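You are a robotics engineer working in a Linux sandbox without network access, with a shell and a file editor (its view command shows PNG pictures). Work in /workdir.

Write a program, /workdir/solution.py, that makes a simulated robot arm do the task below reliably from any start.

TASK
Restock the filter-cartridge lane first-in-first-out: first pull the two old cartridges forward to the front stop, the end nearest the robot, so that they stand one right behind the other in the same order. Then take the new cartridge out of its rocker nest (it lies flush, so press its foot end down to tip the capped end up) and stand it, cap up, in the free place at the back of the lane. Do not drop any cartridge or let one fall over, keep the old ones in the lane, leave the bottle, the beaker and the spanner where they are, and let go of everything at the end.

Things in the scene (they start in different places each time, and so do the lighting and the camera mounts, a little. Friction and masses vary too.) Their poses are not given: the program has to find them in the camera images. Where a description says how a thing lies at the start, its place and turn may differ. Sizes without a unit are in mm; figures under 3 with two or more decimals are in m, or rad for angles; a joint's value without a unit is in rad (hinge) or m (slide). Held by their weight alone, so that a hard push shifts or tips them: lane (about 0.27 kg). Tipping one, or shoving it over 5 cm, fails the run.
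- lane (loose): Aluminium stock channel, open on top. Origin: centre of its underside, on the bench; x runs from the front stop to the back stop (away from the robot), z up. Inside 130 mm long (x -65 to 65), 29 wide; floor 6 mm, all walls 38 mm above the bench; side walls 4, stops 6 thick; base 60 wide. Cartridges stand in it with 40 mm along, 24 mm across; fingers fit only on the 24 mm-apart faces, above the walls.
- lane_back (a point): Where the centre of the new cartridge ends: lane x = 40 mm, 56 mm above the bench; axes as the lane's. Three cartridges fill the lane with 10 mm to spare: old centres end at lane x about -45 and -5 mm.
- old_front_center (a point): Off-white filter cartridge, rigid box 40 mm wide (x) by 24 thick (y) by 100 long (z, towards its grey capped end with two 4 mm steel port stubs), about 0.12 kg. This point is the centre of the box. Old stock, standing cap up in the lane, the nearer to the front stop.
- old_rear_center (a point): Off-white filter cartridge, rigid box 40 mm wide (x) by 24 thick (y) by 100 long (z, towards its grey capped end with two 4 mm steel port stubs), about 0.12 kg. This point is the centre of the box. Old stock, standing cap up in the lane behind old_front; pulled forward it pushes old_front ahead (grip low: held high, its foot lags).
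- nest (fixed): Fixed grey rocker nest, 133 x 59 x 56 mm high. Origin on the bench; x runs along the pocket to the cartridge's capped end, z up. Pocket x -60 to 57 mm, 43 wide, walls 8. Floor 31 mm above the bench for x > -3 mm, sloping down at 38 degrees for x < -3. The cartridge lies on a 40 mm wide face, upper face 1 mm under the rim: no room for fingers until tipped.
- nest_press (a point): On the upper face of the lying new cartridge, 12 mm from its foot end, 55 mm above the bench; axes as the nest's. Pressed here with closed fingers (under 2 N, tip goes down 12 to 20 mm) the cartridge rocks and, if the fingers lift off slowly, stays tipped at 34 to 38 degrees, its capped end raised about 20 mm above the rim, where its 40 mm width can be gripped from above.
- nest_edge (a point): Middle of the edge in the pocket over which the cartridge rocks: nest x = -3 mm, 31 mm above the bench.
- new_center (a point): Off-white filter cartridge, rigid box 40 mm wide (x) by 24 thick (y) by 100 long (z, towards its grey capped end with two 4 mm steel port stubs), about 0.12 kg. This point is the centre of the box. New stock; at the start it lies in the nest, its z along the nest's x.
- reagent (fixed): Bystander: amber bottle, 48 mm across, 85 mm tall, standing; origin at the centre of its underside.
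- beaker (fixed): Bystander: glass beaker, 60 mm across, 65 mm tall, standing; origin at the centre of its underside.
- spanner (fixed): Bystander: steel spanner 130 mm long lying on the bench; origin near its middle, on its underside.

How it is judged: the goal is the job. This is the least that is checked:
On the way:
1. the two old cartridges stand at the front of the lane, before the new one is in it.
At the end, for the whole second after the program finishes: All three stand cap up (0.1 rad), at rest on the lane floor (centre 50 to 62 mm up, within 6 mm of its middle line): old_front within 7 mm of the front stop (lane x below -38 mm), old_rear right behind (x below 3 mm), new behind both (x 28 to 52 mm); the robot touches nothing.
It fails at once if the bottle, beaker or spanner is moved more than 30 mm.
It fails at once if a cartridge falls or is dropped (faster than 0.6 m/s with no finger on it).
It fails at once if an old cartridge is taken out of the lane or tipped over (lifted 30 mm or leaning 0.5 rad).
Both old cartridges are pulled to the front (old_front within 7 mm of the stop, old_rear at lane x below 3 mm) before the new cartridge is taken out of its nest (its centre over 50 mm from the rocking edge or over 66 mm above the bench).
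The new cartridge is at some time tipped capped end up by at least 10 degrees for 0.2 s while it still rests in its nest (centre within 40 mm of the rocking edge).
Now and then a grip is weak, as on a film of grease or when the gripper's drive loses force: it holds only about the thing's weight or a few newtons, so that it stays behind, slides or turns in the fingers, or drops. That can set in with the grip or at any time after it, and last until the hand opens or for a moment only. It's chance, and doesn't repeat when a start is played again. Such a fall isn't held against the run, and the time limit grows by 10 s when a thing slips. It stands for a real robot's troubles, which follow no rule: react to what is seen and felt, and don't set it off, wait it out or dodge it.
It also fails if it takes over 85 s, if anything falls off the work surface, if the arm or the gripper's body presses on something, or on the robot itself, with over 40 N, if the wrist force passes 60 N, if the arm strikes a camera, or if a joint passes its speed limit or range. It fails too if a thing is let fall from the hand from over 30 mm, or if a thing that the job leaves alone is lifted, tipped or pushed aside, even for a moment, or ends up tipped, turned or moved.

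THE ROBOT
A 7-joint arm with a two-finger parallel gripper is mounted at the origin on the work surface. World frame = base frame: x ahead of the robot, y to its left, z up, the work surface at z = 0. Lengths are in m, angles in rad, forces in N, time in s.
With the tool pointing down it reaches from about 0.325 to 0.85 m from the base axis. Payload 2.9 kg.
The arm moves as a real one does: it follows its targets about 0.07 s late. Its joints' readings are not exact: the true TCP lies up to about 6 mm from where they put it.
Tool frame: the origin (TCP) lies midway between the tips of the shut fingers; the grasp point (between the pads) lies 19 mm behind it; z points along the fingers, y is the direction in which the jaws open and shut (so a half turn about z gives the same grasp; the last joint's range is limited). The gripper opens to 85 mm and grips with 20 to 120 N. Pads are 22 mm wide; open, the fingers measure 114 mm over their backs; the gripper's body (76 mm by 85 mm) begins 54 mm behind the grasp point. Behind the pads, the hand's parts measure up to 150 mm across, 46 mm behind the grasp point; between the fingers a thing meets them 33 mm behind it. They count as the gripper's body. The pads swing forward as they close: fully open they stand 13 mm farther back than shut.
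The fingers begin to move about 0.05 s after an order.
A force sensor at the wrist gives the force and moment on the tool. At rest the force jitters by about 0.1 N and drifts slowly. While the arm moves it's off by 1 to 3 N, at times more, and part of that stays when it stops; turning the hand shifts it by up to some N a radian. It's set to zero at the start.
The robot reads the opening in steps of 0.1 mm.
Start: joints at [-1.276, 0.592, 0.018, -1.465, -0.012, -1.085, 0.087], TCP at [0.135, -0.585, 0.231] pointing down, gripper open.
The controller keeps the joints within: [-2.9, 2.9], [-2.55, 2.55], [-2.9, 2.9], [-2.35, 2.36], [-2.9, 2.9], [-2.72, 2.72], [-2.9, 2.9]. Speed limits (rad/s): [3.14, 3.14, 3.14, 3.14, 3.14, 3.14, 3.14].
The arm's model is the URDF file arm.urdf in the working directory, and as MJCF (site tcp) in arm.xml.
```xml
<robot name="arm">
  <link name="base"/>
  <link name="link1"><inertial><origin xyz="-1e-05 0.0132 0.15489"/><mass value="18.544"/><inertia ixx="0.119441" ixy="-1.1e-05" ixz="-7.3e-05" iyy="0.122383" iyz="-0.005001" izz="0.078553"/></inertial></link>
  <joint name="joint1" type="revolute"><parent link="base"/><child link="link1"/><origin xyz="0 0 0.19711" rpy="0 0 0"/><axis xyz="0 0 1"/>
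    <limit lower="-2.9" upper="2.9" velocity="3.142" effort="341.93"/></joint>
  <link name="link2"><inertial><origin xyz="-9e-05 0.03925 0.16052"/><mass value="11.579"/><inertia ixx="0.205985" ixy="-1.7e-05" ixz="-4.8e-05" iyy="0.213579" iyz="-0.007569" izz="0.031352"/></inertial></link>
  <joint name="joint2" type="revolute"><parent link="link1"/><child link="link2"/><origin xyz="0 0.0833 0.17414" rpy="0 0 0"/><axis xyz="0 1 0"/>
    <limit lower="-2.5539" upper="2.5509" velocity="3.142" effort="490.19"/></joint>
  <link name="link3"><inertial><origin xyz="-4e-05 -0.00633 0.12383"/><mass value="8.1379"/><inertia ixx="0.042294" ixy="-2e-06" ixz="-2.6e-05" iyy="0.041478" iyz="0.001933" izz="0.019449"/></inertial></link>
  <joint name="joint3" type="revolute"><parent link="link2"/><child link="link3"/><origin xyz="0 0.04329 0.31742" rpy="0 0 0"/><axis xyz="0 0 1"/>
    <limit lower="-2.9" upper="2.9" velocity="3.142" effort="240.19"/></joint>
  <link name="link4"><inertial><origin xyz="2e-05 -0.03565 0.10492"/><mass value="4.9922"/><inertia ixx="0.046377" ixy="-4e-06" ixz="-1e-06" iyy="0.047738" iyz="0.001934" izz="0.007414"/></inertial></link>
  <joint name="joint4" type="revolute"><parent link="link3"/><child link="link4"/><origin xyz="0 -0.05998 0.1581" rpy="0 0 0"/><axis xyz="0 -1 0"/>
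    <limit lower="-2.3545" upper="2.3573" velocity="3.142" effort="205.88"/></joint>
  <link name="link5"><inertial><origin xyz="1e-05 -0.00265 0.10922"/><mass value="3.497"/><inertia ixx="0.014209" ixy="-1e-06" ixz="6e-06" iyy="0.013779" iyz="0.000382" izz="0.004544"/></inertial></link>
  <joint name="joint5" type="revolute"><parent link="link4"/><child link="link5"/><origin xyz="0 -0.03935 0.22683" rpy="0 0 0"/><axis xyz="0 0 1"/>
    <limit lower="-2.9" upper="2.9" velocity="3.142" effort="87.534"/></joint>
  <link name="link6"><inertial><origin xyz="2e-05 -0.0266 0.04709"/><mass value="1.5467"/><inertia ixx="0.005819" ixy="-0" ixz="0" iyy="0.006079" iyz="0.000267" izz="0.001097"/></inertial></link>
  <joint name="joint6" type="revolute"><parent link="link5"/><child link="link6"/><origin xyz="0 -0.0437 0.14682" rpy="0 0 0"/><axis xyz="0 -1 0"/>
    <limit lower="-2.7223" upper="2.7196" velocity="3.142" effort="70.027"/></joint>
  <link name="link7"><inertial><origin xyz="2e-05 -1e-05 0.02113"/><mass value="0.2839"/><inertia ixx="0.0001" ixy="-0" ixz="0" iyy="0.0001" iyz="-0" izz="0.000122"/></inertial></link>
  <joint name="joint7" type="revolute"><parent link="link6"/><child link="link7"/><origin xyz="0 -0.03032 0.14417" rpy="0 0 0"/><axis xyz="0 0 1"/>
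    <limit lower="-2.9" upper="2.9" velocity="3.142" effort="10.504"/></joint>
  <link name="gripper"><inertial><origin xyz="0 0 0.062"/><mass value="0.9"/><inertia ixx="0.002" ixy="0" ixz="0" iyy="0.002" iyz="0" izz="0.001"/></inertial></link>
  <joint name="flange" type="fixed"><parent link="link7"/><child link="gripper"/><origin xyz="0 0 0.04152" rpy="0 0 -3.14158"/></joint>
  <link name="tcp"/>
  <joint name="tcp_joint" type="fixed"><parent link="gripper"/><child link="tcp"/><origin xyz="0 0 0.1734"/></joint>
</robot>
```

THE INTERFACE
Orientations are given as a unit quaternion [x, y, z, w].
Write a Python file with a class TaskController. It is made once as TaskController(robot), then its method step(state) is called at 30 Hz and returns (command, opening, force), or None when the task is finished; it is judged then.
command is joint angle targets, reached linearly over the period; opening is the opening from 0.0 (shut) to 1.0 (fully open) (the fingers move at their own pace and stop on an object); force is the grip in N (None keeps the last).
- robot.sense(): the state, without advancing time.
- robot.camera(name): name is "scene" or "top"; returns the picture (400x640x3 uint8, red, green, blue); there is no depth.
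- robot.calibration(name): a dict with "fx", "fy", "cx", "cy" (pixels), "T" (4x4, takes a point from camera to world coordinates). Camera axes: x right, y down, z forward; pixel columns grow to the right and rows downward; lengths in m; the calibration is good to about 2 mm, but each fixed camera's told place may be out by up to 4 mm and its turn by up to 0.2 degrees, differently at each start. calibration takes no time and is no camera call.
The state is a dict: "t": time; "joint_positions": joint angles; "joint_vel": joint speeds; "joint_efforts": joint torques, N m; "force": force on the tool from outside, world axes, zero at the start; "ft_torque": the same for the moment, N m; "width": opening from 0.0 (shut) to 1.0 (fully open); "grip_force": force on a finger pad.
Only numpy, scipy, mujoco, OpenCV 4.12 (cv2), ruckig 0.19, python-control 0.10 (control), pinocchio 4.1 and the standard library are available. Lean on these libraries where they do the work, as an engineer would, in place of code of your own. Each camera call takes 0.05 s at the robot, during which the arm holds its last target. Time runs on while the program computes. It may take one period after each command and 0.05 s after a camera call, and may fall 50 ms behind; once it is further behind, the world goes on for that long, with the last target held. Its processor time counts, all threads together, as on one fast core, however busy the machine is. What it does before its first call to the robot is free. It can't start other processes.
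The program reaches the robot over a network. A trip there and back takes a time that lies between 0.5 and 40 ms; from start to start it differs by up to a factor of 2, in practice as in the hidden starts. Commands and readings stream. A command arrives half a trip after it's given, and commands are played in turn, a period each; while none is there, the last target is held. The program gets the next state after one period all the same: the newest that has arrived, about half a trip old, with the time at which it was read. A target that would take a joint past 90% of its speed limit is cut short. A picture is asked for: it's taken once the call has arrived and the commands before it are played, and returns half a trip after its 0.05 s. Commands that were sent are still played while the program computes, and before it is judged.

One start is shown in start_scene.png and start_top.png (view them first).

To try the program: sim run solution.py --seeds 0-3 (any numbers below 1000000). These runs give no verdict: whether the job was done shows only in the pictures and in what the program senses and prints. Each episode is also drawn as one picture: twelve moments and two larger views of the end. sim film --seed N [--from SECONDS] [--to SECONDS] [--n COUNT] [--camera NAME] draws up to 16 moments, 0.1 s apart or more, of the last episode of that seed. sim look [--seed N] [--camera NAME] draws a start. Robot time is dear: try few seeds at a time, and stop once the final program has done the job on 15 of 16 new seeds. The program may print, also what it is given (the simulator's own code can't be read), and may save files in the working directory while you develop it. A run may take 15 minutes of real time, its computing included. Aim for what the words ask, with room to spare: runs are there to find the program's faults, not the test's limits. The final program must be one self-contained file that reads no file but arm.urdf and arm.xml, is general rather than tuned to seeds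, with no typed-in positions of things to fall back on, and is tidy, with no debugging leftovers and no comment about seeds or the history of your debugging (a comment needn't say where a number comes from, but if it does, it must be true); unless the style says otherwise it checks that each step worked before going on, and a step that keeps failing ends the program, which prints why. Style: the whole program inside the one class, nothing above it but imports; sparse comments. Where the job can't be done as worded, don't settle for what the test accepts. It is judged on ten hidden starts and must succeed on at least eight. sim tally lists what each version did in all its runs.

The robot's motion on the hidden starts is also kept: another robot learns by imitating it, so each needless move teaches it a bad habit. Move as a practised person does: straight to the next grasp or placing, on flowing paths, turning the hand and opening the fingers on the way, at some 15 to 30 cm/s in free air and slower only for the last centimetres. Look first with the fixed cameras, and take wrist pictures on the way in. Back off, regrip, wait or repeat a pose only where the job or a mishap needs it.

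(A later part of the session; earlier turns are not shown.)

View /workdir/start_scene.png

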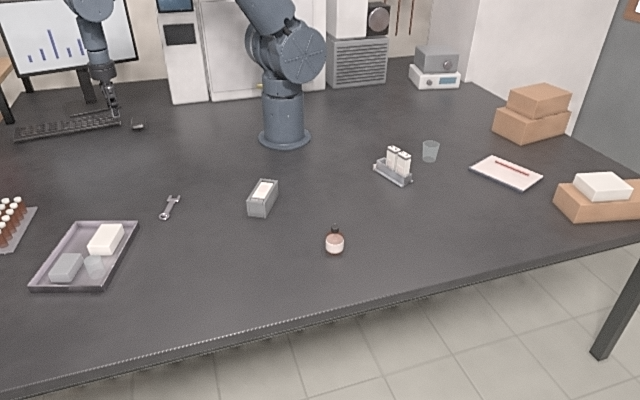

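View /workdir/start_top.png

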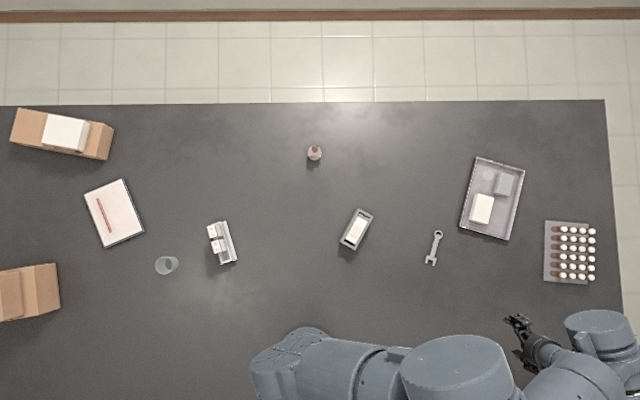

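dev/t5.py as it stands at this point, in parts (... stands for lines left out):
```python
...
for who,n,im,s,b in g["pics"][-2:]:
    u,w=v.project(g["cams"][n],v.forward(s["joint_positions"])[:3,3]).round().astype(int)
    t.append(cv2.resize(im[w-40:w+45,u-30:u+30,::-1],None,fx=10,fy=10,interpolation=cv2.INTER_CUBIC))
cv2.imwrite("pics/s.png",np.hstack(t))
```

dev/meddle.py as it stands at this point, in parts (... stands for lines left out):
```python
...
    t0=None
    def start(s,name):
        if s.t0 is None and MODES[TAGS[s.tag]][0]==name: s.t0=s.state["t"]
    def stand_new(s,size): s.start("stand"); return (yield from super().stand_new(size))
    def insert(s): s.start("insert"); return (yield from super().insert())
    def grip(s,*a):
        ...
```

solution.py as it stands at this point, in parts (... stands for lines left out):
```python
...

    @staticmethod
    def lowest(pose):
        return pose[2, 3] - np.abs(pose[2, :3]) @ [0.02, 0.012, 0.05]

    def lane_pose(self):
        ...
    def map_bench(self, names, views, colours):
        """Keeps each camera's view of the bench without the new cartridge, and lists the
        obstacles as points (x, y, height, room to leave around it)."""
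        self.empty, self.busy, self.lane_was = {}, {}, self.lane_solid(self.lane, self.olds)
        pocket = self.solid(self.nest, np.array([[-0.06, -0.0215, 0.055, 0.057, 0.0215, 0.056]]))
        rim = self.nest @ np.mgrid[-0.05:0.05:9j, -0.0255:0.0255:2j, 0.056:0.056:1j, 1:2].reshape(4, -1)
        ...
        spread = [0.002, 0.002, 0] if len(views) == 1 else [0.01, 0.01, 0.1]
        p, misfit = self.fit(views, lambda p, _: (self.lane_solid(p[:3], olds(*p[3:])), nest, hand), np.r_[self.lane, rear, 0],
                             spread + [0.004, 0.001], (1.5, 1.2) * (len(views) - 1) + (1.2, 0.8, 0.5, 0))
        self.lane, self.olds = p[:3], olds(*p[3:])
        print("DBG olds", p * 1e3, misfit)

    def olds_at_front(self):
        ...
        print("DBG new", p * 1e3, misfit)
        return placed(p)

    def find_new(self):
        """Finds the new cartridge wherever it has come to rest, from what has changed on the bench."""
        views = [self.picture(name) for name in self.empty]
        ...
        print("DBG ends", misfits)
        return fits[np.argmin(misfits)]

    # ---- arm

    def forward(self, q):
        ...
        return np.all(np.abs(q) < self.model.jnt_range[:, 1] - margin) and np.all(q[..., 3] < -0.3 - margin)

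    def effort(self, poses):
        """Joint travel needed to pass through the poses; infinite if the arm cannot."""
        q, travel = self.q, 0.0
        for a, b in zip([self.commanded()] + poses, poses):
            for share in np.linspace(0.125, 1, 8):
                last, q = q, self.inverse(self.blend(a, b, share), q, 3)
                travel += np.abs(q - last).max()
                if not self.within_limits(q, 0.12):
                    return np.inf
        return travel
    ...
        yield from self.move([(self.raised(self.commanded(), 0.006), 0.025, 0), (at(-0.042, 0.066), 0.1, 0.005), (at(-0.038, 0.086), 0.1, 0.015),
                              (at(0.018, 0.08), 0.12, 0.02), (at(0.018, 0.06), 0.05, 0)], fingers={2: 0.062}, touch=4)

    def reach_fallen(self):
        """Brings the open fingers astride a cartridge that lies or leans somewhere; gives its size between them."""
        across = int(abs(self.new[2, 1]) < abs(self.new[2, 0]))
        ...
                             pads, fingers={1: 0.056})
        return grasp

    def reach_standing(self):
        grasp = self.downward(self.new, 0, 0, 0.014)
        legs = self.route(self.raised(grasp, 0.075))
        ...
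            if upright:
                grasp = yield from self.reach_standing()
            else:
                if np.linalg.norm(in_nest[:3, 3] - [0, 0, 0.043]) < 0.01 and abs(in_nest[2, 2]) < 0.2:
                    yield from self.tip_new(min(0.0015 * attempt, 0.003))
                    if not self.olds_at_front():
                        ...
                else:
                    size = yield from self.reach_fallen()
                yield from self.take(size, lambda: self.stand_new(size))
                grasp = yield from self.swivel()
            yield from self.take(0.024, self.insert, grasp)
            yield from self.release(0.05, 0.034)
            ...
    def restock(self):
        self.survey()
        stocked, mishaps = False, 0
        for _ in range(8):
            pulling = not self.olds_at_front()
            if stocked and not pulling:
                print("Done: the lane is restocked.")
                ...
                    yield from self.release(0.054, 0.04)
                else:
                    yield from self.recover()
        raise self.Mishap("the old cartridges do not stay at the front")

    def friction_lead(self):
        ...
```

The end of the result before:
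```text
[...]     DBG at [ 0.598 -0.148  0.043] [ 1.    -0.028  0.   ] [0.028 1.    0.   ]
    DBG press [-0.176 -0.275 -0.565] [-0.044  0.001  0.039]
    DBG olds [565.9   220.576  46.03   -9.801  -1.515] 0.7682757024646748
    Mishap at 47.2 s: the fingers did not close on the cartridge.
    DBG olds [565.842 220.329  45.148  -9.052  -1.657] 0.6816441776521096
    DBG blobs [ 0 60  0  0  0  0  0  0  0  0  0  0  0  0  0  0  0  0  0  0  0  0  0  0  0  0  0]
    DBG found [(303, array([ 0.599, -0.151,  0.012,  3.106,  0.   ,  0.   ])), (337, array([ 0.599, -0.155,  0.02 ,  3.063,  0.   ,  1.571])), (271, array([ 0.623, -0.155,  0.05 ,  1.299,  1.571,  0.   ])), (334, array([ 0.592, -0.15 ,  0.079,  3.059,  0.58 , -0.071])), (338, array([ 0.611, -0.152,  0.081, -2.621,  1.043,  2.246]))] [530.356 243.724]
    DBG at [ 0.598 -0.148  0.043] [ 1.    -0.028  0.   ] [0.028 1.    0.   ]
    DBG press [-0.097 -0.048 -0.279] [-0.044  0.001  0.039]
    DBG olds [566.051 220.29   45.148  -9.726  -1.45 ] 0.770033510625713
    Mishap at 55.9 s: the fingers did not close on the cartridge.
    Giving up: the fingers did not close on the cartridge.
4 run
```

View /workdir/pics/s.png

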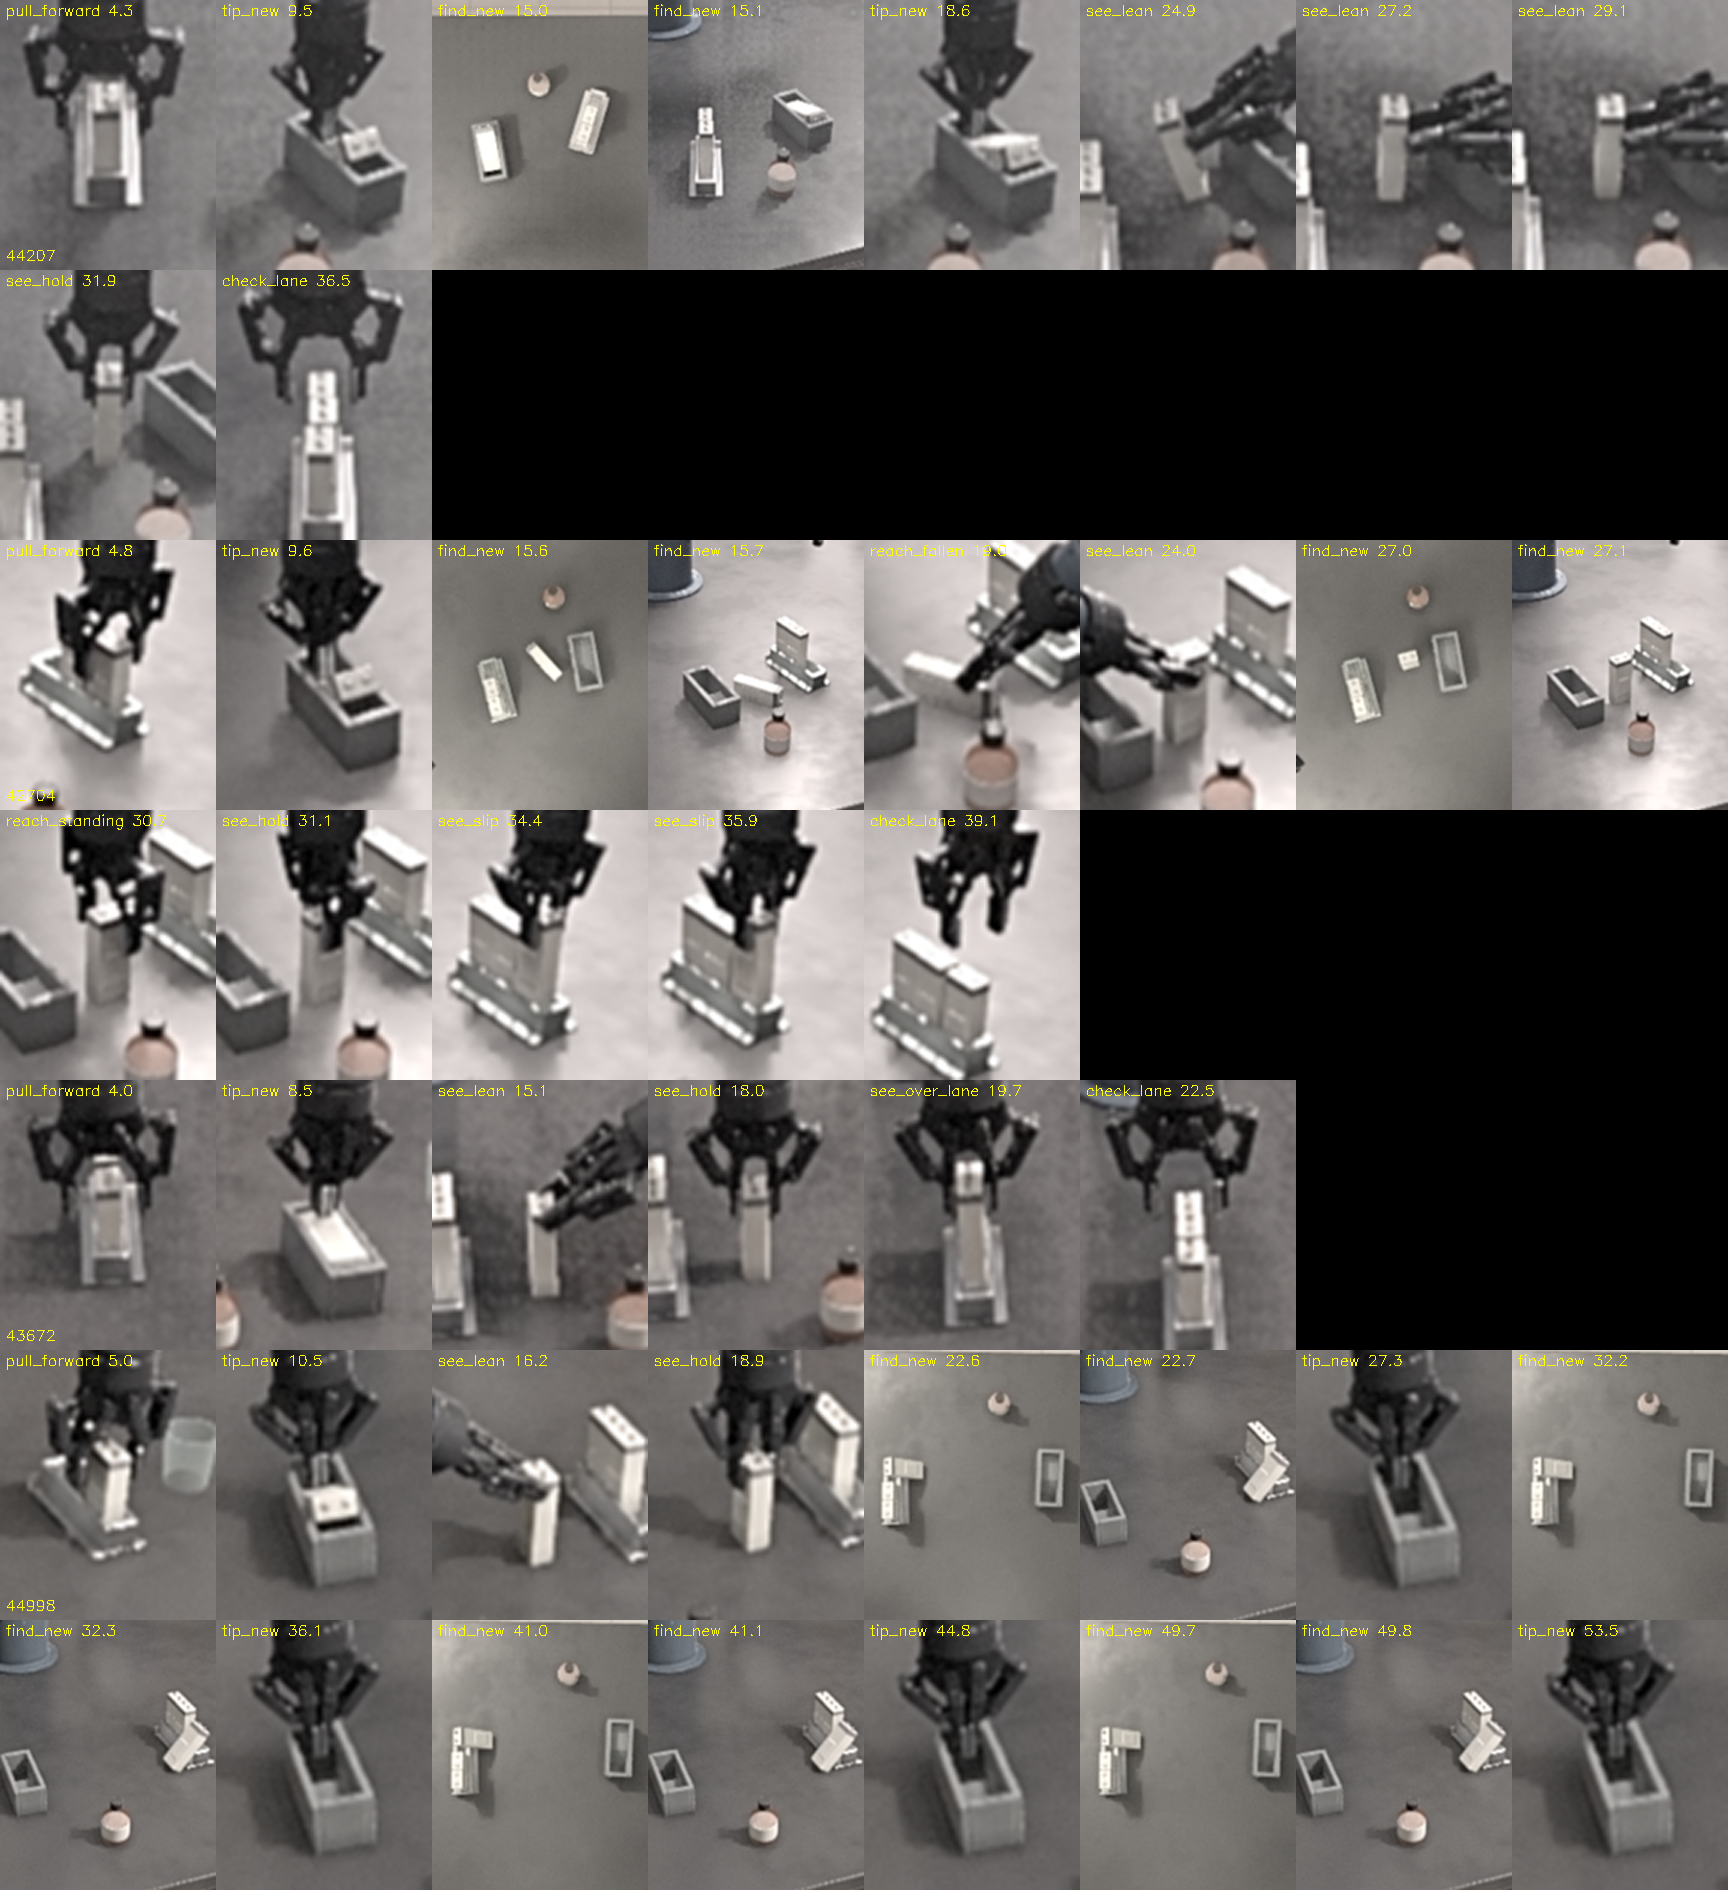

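```bash
cd /workdir; mkdir -p data/drop; cp data/p_44207.pkl data/p_42704.pkl data/p_44998.pkl data/drop/; python - <<'E'
exec(open('dev/ed.py').read())
rep('''        self.lane, self.olds = p[:3], olds(*p[3:])
''','''        self.lane, self.olds = np.r_[p[:2], p[2] if abs(p[2] - self.lane[2]) > 0.03 else self.lane[2]], olds(*p[3:])
''')
rep('self.empty, self.busy, self.lane_was = {}, {}, self.lane_solid(self.lane, self.olds)','self.empty, self.busy, self.olds_were = {}, {}, self.lane_solid(self.lane, self.olds)[len(self.LANE):]')
cut('    def find_new','    # ---- arm','''    def changes(self, views):
        """From what has changed on the bench: the top camera's map of brighter pixels, and a function
        that tells how well cartridges at many poses account for the change."""
        moved = np.concatenate([self.lane_solid(self.lane, self.olds)[len(self.LANE):], self.olds_were, self.hand_now()])
        scorers, maps = [], []
        for empty, (camera, grey) in zip(self.empty.values(), views):
            hidden = self.silhouette(camera, moved, 1)
            change = grey - empty * np.median(grey[::4, ::4] / (empty[::4, ::4] + 1))
            scorers.append(self.edge_scorer(camera, change, hidden))
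            maps.append(np.clip((change - 18) / 18, -1, 1).astype(np.float32) * ~hidden)
        top, brighter = views[0][0], maps[0]
        inside = np.mgrid[-0.014:0.014:3j, -0.007:0.007:2j, -0.042:0.042:7j].reshape(3, -1).T
        pixel = np.linalg.norm(np.diff(self.on_plane(top, [[320, 200], [321, 200]], 0.04), axis=0))

        def score(poses):
            uv = self.project(top, inside @ poses[:, :3, :3].transpose(0, 2, 1) + poses[:, None, :3, 3]).astype(np.float32)
            area = np.abs(poses[:, 2, :3]) @ [0.024 * 0.1, 0.04 * 0.1, 0.04 * 0.024] / pixel ** 2
            sunk = np.maximum(-self.lowest(poses) - 0.002, 0)
            return sum(scorer(poses) for scorer in scorers) + 0.7 * area * cv2.remap(brighter, uv, None, cv2.INTER_LINEAR).mean(1) - 4e4 * sunk

        return brighter, score

    def find_new(self):
        """Finds the new cartridge wherever it has come to rest."""
        views = [self.picture(name) for name in self.empty]
        self.see_olds(views)
        brighter, score = self.changes(views)
        _, _, stats, centres = cv2.connectedComponentsWithStats(cv2.morphologyEx((brighter > 0).astype(np.uint8), cv2.MORPH_OPEN, None))
        centres = self.on_plane(views[0][0], centres[1:], 0.04)[:, :2]
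        areas = stats[1:, cv2.CC_STAT_AREA] * (np.linalg.norm(centres - self.new[:2, 3], axis=1) < 0.3)
        spots = [centres[i] for i in np.argsort(-areas)[:2] if areas[i] > max(25, 0.5 * areas.max())]
        slot = self.lane_pose() @ self.frame(0.04, 0, 0.056)
        things = self.fixtures()

        # Ways to rest, as ranges of (height, rise, roll); the freer ones must fit clearly better.
        quarter, found = np.pi / 2, []
        ways = ((1, (0.012, 0.012), (0, 0), (0, 0)), (1, (0.02, 0.02), (0, 0), (quarter, quarter)), (1, (0.05, 0.05), (quarter, quarter), (0, 0)),
                (0.9, (0.015, 0.095), (0, quarter), (-0.3, 0.3)), (0.87, (0.015, 0.095), (0, quarter), (0.3, np.pi - 0.3)))
        for x, y in spots or [slot[:2, 3]]:
            for trust, z, rise, roll in ways:
                bounds = [(x - 0.045, x + 0.045), (y - 0.045, y + 0.045), z, (-np.pi, np.pi), rise, roll]
                best = differential_evolution(lambda p: -score(self.resting(*p)), bounds, strategy="rand1bin", maxiter=90, popsize=20, tol=1e-3,
                                              mutation=(0.3, 0.7), recombination=0.9, seed=0, polish=False, vectorized=True, updating="deferred")
                found.append((-best.fun * trust, trust, best.x, np.minimum(np.ptp(bounds, axis=1), [0.004] * 3 + [0.1] * 3)))
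        rivals = [(1, pose) for pose in (slot, self.nest @ self.in_nest(0, 0), self.nest @ self.in_nest(self.TIPPED, -0.002))]
        for _, trust, start, spread in sorted(found, key=lambda item: -item[0])[:4]:
            reversed_start = start * [1, 1, 1, 1, -1, -1] + [0, 0, 0, np.pi, 0, 0]
            for guess in (start, reversed_start)[:1 + (start[4] < 1)]:
                p, _ = self.fit(views, lambda p, _: (self.solid(self.resting(*p)[0], self.CARTRIDGE), things, self.NOTHING), guess, spread)
                rivals.append((trust * (1 if p[4] > -0.15 else 0.9), self.resting(*p)[0]))

        def gain(pose):
            window = self.solid(self.frame(*pose[:3, 3]), np.array([[-0.06, -0.06, -0.05, 0.06, 0.06, 0.05]]))
            return sum(self.misfit(view, window, self.NOTHING, things, self.NOTHING)
                       - self.misfit(view, window, self.solid(pose, self.CARTRIDGE), things, self.NOTHING) for view in views)

        gains = [trust * gain(pose) for trust, pose in rivals]
        for g, (trust, pose) in zip(gains, rivals): print("DBG rival", round(g), trust, round(score(pose[None])[0]), pose[:3, 3], pose[:3, 2], pose[2, 0].round(2))
        return rivals[np.argmax(gains)][1]

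''')
rep('return pose[2, 3] - np.abs(pose[2, :3]) @ [0.02, 0.012, 0.05]','return pose[..., 2, 3] - np.abs(pose[..., 2, :3]) @ [0.02, 0.012, 0.05]')
rep('''        """Joint travel needed to pass through the poses; infinite if the arm cannot."""''','''        """Joint travel needed to pass through the poses; infinite if out of reach or too low for the wrist."""''')
rep('if not self.within_limits(q, 0.12):','if not self.within_limits(q, 0.1) or self.data.xpos[4:7, 2].min() < 0.22:')
cut('    def reach_fallen','    def reach_standing','''    def fallen_grasps(self, size, tilts, stations):
        """Grasps across a lying or leaning cartridge, as (cost, pose), best first; the hand tilts towards the cap."""
        axis, obstacles, grasps = self.new[:3, 2], self.obstacles(), []
        heading, rise = np.arctan2(axis[1], axis[0]), np.arcsin(axis[2])
        for tilt in tilts:
            for station in stations:
                pose = self.frame(*(self.new[:3, 3] + station * axis), heading, np.pi + tilt) @ self.frame(z=0.006)
                in_nest = np.all(np.abs(np.linalg.solve(self.nest, pose[:, 3])[:2]) < [0.075, 0.03])
                sunk = 0.056 * in_nest + 0.004 + 0.011 * np.sin(tilt) - pose[2, 3]
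                if sunk > 0.016:
                    continue
                pose = self.raised(pose, max(sunk, 0))
                hand = self.hand_solid(pose, size + 0.018)
                points = np.concatenate([hand.reshape(-1, 3), hand.mean(1)])
                gap = np.maximum(cdist(points[:, :2], obstacles[:, :2]) - 0.008, points[:, 2:] - obstacles[:, 2]).min()
                cost = 1000 * max(0.004 - gap, 0) + abs(tilt + rise - np.pi / 4) + 15 * abs(station - stations[0]) + 30 * max(sunk, 0)
                grasps += [(cost, pose), (cost, pose @ self.frame(yaw=np.pi))]
        return sorted(grasps, key=lambda grasp: grasp[0])

    def reach_fallen(self):
        """Brings the open fingers astride a cartridge that lies or leans somewhere. Gives its size between
        them, and whether it must first be laid down elsewhere because it cannot be righted from here."""
        size = 0.04 if abs(self.new[2, 0]) < abs(self.new[2, 1]) else 0.024
        tilts = np.unique(np.maximum(np.radians([45, 33]) - np.arcsin(self.new[2, 2]), 0))
        options = [(cost, pose, False) for cost, pose in self.fallen_grasps(size, tilts, (0.028, 0.038, 0.018, 0.008))]
        options += [(cost + 3, pose, True) for cost, pose in self.fallen_grasps(size, [0], (0, 0.015, -0.015, 0.03, -0.03, 0.04, -0.04))]
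        for _, pose, lying in sorted(options, key=lambda option: option[0]):
            legs = self.route(self.raised(pose, self.CLEAR_HEIGHT - pose[2, 3]))
            way, hold = [leg[0] for leg in legs] + [pose], np.linalg.inv(self.new) @ pose
            if self.effort(way) < np.inf and any(self.effort(way + [place @ hold]) < np.inf for place in self.free_places(hold, lying)):
                break
        else:
            raise self.Mishap("the cartridge lies where it cannot be gripped")
        print("DBG fallen", _, lying, pose[:3, 3], pose[:3, 2])
        yield from self.move(legs + [(self.raised(pose, 0.032), 0.14, 0)], fingers={0: size + 0.022})
        self.see_hand(self.picture("scene"))
        if (yield from self.move([(self.raised(pose, 0.022), 0.04, 0.004), (pose, 0.025, 0)], touch=0)):
            if self.felt()[2, 3] > pose[2, 3] + 0.008:
                raise self.Mishap("the fingers landed on something")
            yield from self.move([(self.raised(self.commanded(), 0.004), 0.04, 0)])
        return size, lying

    def free_places(self, hold, lying):
        """Free places for the cartridge on either side of the lane, best first: standing with the
        hand leaning away from the lane, or lying with the cap pointing away from it."""
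        lane, obstacles, places = self.lane_pose(), self.obstacles(), []
        slot, extra = (lane @ [0.04, 0, 0, 1])[:2], 0.03 * lying
        crowded = cv2.blur((self.busy["scene"] | self.silhouette(self.cameras["scene"], self.fixtures(), 1)).astype(np.float32), (17, 31))
        for side in (-1, 1):
            outwards = side * lane[:3, 1]
            poses = self.resting(0, 0, 0, self.lane[2] + side * np.pi / 2, np.pi / 2 * (not lying), np.arange(4) * np.pi / 2)
            pose = poses[((poses @ hold)[:, :3, 2] @ ([0, 0, 1] if lying else outwards)).argmin()]
            points = np.mgrid[-0.15:0.12:19j, 0.1 + extra:0.175 + extra:6j].reshape(2, -1).T @ [lane[:3, 0], outwards]
            points += lane[:3, 3] - [0, 0, self.lowest(pose)]
            xy = points[:, :2]
            wrist = np.linalg.norm(xy + 0.28 * outwards[:2], axis=1)
            u, v = np.rint(self.project(self.cameras["scene"], points)).astype(int).T
            cost = (np.linalg.norm(xy - self.new[:2, 3], axis=1) + 1.5 * np.linalg.norm(xy - slot, axis=1)
                    + 12 * np.maximum(obstacles[:, 3] + extra - cdist(xy, obstacles[:, :2]), 0).max(1) + 0.3 * crowded[v, u]
                    + 3 * np.maximum(np.abs(wrist - 0.57) - 0.15, 0)
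                    + 10 * np.maximum(np.abs(np.linalg.norm(xy, axis=1) - 0.55) - 0.16, 0))
            pose[:3, 3] = points[cost.argmin()]
            places.append((cost.min(), pose))
        return [pose for cost, pose in sorted(places, key=lambda place: place[0]) if cost < 1.1]

    def set_down(self, size, lying):
        """Lifts the gripped cartridge and stands (or lays) it on the bench, still gripped."""
        hold = np.linalg.inv(self.new) @ self.commanded()
        ref = np.linalg.inv(hold)
        place = next((p for p in self.free_places(hold, lying) if self.effort([p @ hold]) < np.inf), None)
        if place is None:
            raise self.Mishap("no free place for the cartridge is in reach")
        print("DBG place", (np.linalg.inv(self.lane_pose()) @ place)[:3, 3])
        height = max(self.tallest_between(self.new, place, 0.055) + 0.07, self.new[2, 3] + 0.04, 0.085)
        lifted = self.frame(*(0.02 * self.new[:2, 2]), height + 0.008 - self.new[2, 3]) @ self.new
        over = self.blend(lifted, place, 0.9)
        over[:3, 3] = *place[:2, 3], height
        legs = [(self.blend(self.new, lifted, 0.07), 0.035, 0), (lifted, 0.18, 0.02), (over, self.FAST, 0.04), (self.raised(place, 0.018), 0.16, 0)]
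        for _ in range(3):
            touched = yield from self.move(legs + [(self.raised(place, 0.004), 0.03, 0), (self.raised(place, -0.012), 0.014, 0)],
                                           ref, touch=len(legs) - 1, holding=size)
            print("DBG stood", touched, (self.felt() @ ref)[:3, 3])
            if lying:
                self.new = place
                return
            self.new = self.see_lean(ref, touched)
            if self.new[2, 2] > np.cos(0.14) and self.lowest(self.new) < 0.004:
                self.new = self.frame(*(self.new @ [0, 0, -0.05, 1])[:2], 0.05, np.arctan2(self.new[1, 0], self.new[0, 0]))
                return
            print("The cartridge has moved in the fingers; righting it.")
            ref = np.linalg.inv(self.felt()) @ self.new
            if self.effort([place @ np.linalg.inv(ref)]) == np.inf:
                place, lying = self.free_places(np.linalg.inv(ref), True)[0], True
            legs = [(self.raised(self.new, 0.025 + 0.06 * lying), 0.08, 0.01), (self.raised(place, 0.02 + 0.1 * lying), 0.12, 0.004),
                    (self.raised(place, 0.018), 0.12, 0)]
        raise self.Mishap("the cartridge does not stand upright")

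    def swivel(self):
        """Lets go of the standing cartridge and turns the hand about its top, onto the wide faces."""
        grasp, pads = self.downward(self.new, 0, 0, 0.014), self.frame(z=-0.019)
        if self.effort([grasp]) == np.inf:
            grasp = grasp @ self.frame(yaw=np.pi)
        yield from self.release(self.STROKE, 0.058)
        yield from self.move([(self.blend(self.commanded(), grasp, 0.85) @ pads, self.FAST, 0.01), (grasp @ pads, 0.12, 0)],
                             pads, fingers={1: 0.056})
        return grasp

''')
cut('                if np.linalg.norm(in_nest','                grasp = yield from self.swivel()','''                if np.linalg.norm(in_nest[:3, 3] - [0, 0, 0.043]) < 0.012 and abs(in_nest[2, 2]) < 0.12:
                    yield from self.tip_new(min(0.0015 * attempt, 0.003))
                    if not self.olds_at_front():
                        return False
                    size, lying = 0.04, False
                else:
                    size, lying = yield from self.reach_fallen()
                yield from self.take(size, lambda: self.set_down(size, lying))
                if self.new[2, 2] < 0.5:
                    yield from self.release(size + 0.022, size + 0.014)
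                    return False
''')
rep('for _ in range(8):\n            pulling','for _ in range(10):\n            pulling')
rep('"the old cartridges do not stay at the front"','"the job does not come to an end"')
save()
E
sed -i 's/def stand_new(s,size): s.start("stand"); return (yield from super().stand_new(size))/def set_down(s,*a): s.start("stand"); return (yield from super().set_down(*a))/' dev/meddle.py
cat > dev/t7.py <<'E'
import sys,pickle,glob,time;sys.path.insert(0,'.')
from solution import *
np.set_printoptions(precision=3,suppress=True,linewidth=200)
class R:
    def camera(s,n):return s.im[n]
    def calibration(s,n):return s.cal[n]
    def sense(s):return s.st
tiles=[]
for f in sys.argv[1:]:
    g=pickle.load(open(f,"rb"));P=g["pics"];r=R();r.cal=g["cal"];r.im={"top":P[0][2],"scene":P[1][2]};r.st=P[0][3]
    v=TaskController(r);v.survey();n=0
    for i,p in enumerate(P):
        if p[0]=="find_new" and p[1]=="top" and n<2:
            n+=1;r.im={"top":p[2],"scene":P[i+1][2]};r.st=p[3]
            for k in("bias","lane","olds","new"):setattr(v,k,p[4][k])
            t=time.time();T=v.find_new();print(f,time.time()-t)
            for name in("top","scene"):
                cam=v.cameras[name];a=cv2.resize(r.im[name][:,:,::-1],None,fx=6,fy=6,interpolation=cv2.INTER_CUBIC)
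                for bx,c in zip(v.solid(T,v.CARTRIDGE)[:2],((0,0,255),(0,255,0))):
                    for fc in v.FACES: cv2.polylines(a,[np.rint(((v.project(cam,bx)+.5)*6-.5)[fc]).astype(np.int32)],True,c,1)
                u,w=(v.project(cam,T[:3,3])*6).astype(int);tiles.append(a[w-150:w+150,u-150:u+150])
while len(tiles)%6:tiles.append(tiles[0]*0)
cv2.imwrite("pics/s.png",np.vstack([np.hstack(tiles[i:i+6]) for i in range(0,len(tiles),6)]))
E
OPENBLAS_NUM_THREADS=1 python dev/t7.py data/drop/*.pkl | grep -v survey
```

View /workdir/pics/s.png

```text
DBG olds [528.275 158.291 250.609  -3.6    -1.376] 0.36120725435568857
DBG rival -242 1 3 [0.567 0.169 0.056] [0. 0. 1.] 0.0
DBG rival -104 1 373 [ 0.588 -0.055  0.043] [0.988 0.151 0.   ] 0.0
DBG rival -176 1 117 [ 0.579 -0.056  0.041] [0.805 0.123 0.581] 0.0
DBG rival 513 1 1191 [0.591 0.041 0.02 ] [0.754 0.657 0.   ] 1.0
DBG rival 402 1 1178 [0.591 0.041 0.02 ] [-0.752 -0.66   0.   ] -1.0
DBG rival 455 0.87 1224 [0.59  0.042 0.02 ] [0.753 0.658 0.012] 1.0
DBG rival 358 0.87 1208 [0.59  0.042 0.02 ] [-0.753 -0.658 -0.011] -1.0
DBG rival 131 0.9 851 [0.589 0.042 0.026] [ 0.698  0.714 -0.051] -0.22
DBG rival 75 0.9 917 [0.588 0.042 0.026] [-0.756 -0.655 -0.   ] 0.21
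DBG rival -236 1 733 [0.592 0.035 0.012] [-0.766 -0.643  0.   ] -0.0
DBG rival -195 1 770 [0.596 0.038 0.012] [0.762 0.647 0.   ] -0.0
data/drop/p_42704.pkl 1.2837169170379639
DBG olds [528.187 158.256 250.036  -3.495  -1.383] 0.36265672793413317
DBG rival -205 1 0 [0.567 0.168 0.056] [0. 0. 1.] 0.0
DBG rival -97 1 355 [ 0.588 -0.055  0.043] [0.988 0.151 0.   ] 0.0
DBG rival -160 1 105 [ 0.579 -0.056  0.041] [0.805 0.123 0.581] 0.0
DBG rival 299 1 738 [0.591 0.039 0.05 ] [0. 0. 1.] 0.0
DBG rival 273 0.9 727 [0.591 0.039 0.049] [-0.001 -0.     1.   ] -0.0
DBG rival 264 0.87 727 [0.591 0.039 0.049] [-0.002 -0.002  1.   ] -0.0
DBG rival -576 1 269 [0.588 0.067 0.012] [-0.337  0.942  0.   ] -0.0
DBG rival -453 1 263 [0.586 0.069 0.012] [ 0.296 -0.955  0.   ] -0.0
data/drop/p_42704.pkl 1.093456745147705
DBG olds [ 658.089  -78.438 -301.055   -3.62     0.876] 0.3336246398234235
DBG rival -32 1 0 [ 0.696 -0.09   0.056] [0. 0. 1.] 0.0
DBG rival 254 1 902 [0.584 0.153 0.043] [0.985 0.173 0.   ] 0.0
DBG rival 251 1 717 [0.575 0.151 0.041] [0.802 0.141 0.581] 0.0
DBG rival 655 0.9 1131 [0.589 0.154 0.048] [0.954 0.157 0.255] 0.05
DBG rival 505 0.81 1082 [0.586 0.155 0.048] [-0.961 -0.164 -0.222] -0.11
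DBG rival 554 0.87 1074 [0.589 0.155 0.049] [0.964 0.165 0.208] 0.08
DBG rival 432 0.783 1010 [0.586 0.154 0.049] [-0.966 -0.178 -0.185] -0.15
DBG rival 341 1 895 [0.588 0.159 0.012] [-0.977 -0.213  0.   ] -0.0
DBG rival 323 1 918 [0.592 0.16  0.012] [0.979 0.205 0.   ] -0.0
DBG rival 185 1 518 [0.588 0.154 0.02 ] [0.981 0.193 0.   ] 1.0
DBG rival 259 1 396 [0.583 0.154 0.02 ] [-0.977 -0.213  0.   ] -1.0
data/drop/p_44207.pkl 1.3372797966003418
DBG olds [566.423 220.133  44.228  -8.871  -1.456] 0.6811354413746235
DBG rival -41 1 40 [0.606 0.222 0.056] [0. 0. 1.] 0.0
DBG rival -55 1 444 [ 0.604 -0.148  0.043] [ 1.    -0.028  0.   ] 0.0
DBG rival -24 1 221 [ 0.595 -0.148  0.041] [ 0.814 -0.023  0.581] 0.0
DBG rival 83 0.9 660 [0.624 0.203 0.023] [0.11  0.992 0.054] -0.22
DBG rival 65 0.9 570 [0.623 0.198 0.021] [-0.103 -0.994 -0.039] 0.22
DBG rival 91 1 529 [0.623 0.199 0.012] [0.106 0.994 0.   ] -0.0
DBG rival 91 1 483 [0.623 0.198 0.012] [-0.103 -0.995  0.   ] -0.0
DBG rival 136 0.87 543 [0.619 0.2   0.042] [-0.002  0.807  0.591] 0.07
DBG rival 72 0.783 560 [0.619 0.201 0.042] [ 0.022 -0.822 -0.57 ] -0.06
DBG rival 32 1 196 [0.615 0.194 0.02 ] [-0.214 -0.977  0.   ] 1.0
DBG rival 12 1 341 [0.614 0.198 0.02 ] [0.129 0.992 0.   ] -1.0
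data/drop/p_44998.pkl 1.3940932750701904
DBG olds [566.996 219.845  41.773  -9.475  -1.16 ] 0.6836864679164882
DBG rival -39 1 40 [0.607 0.222 0.056] [0. 0. 1.] 0.0
DBG rival -68 1 453 [ 0.604 -0.148  0.043] [ 1.    -0.028  0.   ] 0.0
DBG rival -26 1 219 [ 0.595 -0.148  0.041] [ 0.814 -0.023  0.581] 0.0
DBG rival 9 0.9 414 [ 0.595 -0.147  0.041] [ 0.975 -0.064  0.211] -0.02
DBG rival -12 0.81 398 [ 0.6   -0.148  0.045] [-0.978  0.095 -0.187] 0.02
DBG rival -71 0.87 213 [ 0.608 -0.153  0.068] [-0.585 -0.044  0.81 ] 0.15
DBG rival -78 0.783 211 [ 0.608 -0.154  0.067] [ 0.608  0.041 -0.793] -0.16
DBG rival 79 1 163 [ 0.609 -0.153  0.02 ] [ 0.991 -0.132  0.   ] 1.0
DBG rival 91 1 225 [ 0.604 -0.152  0.02 ] [-0.994  0.11   0.   ] -1.0
DBG rival 20 1 251 [ 0.593 -0.149  0.012] [ 0.998 -0.067  0.   ] -0.0
DBG rival 35 1 243 [ 0.602 -0.15   0.012] [-0.998  0.07   0.   ] -0.0
data/drop/p_44998.pkl 1.2894208431243896
```

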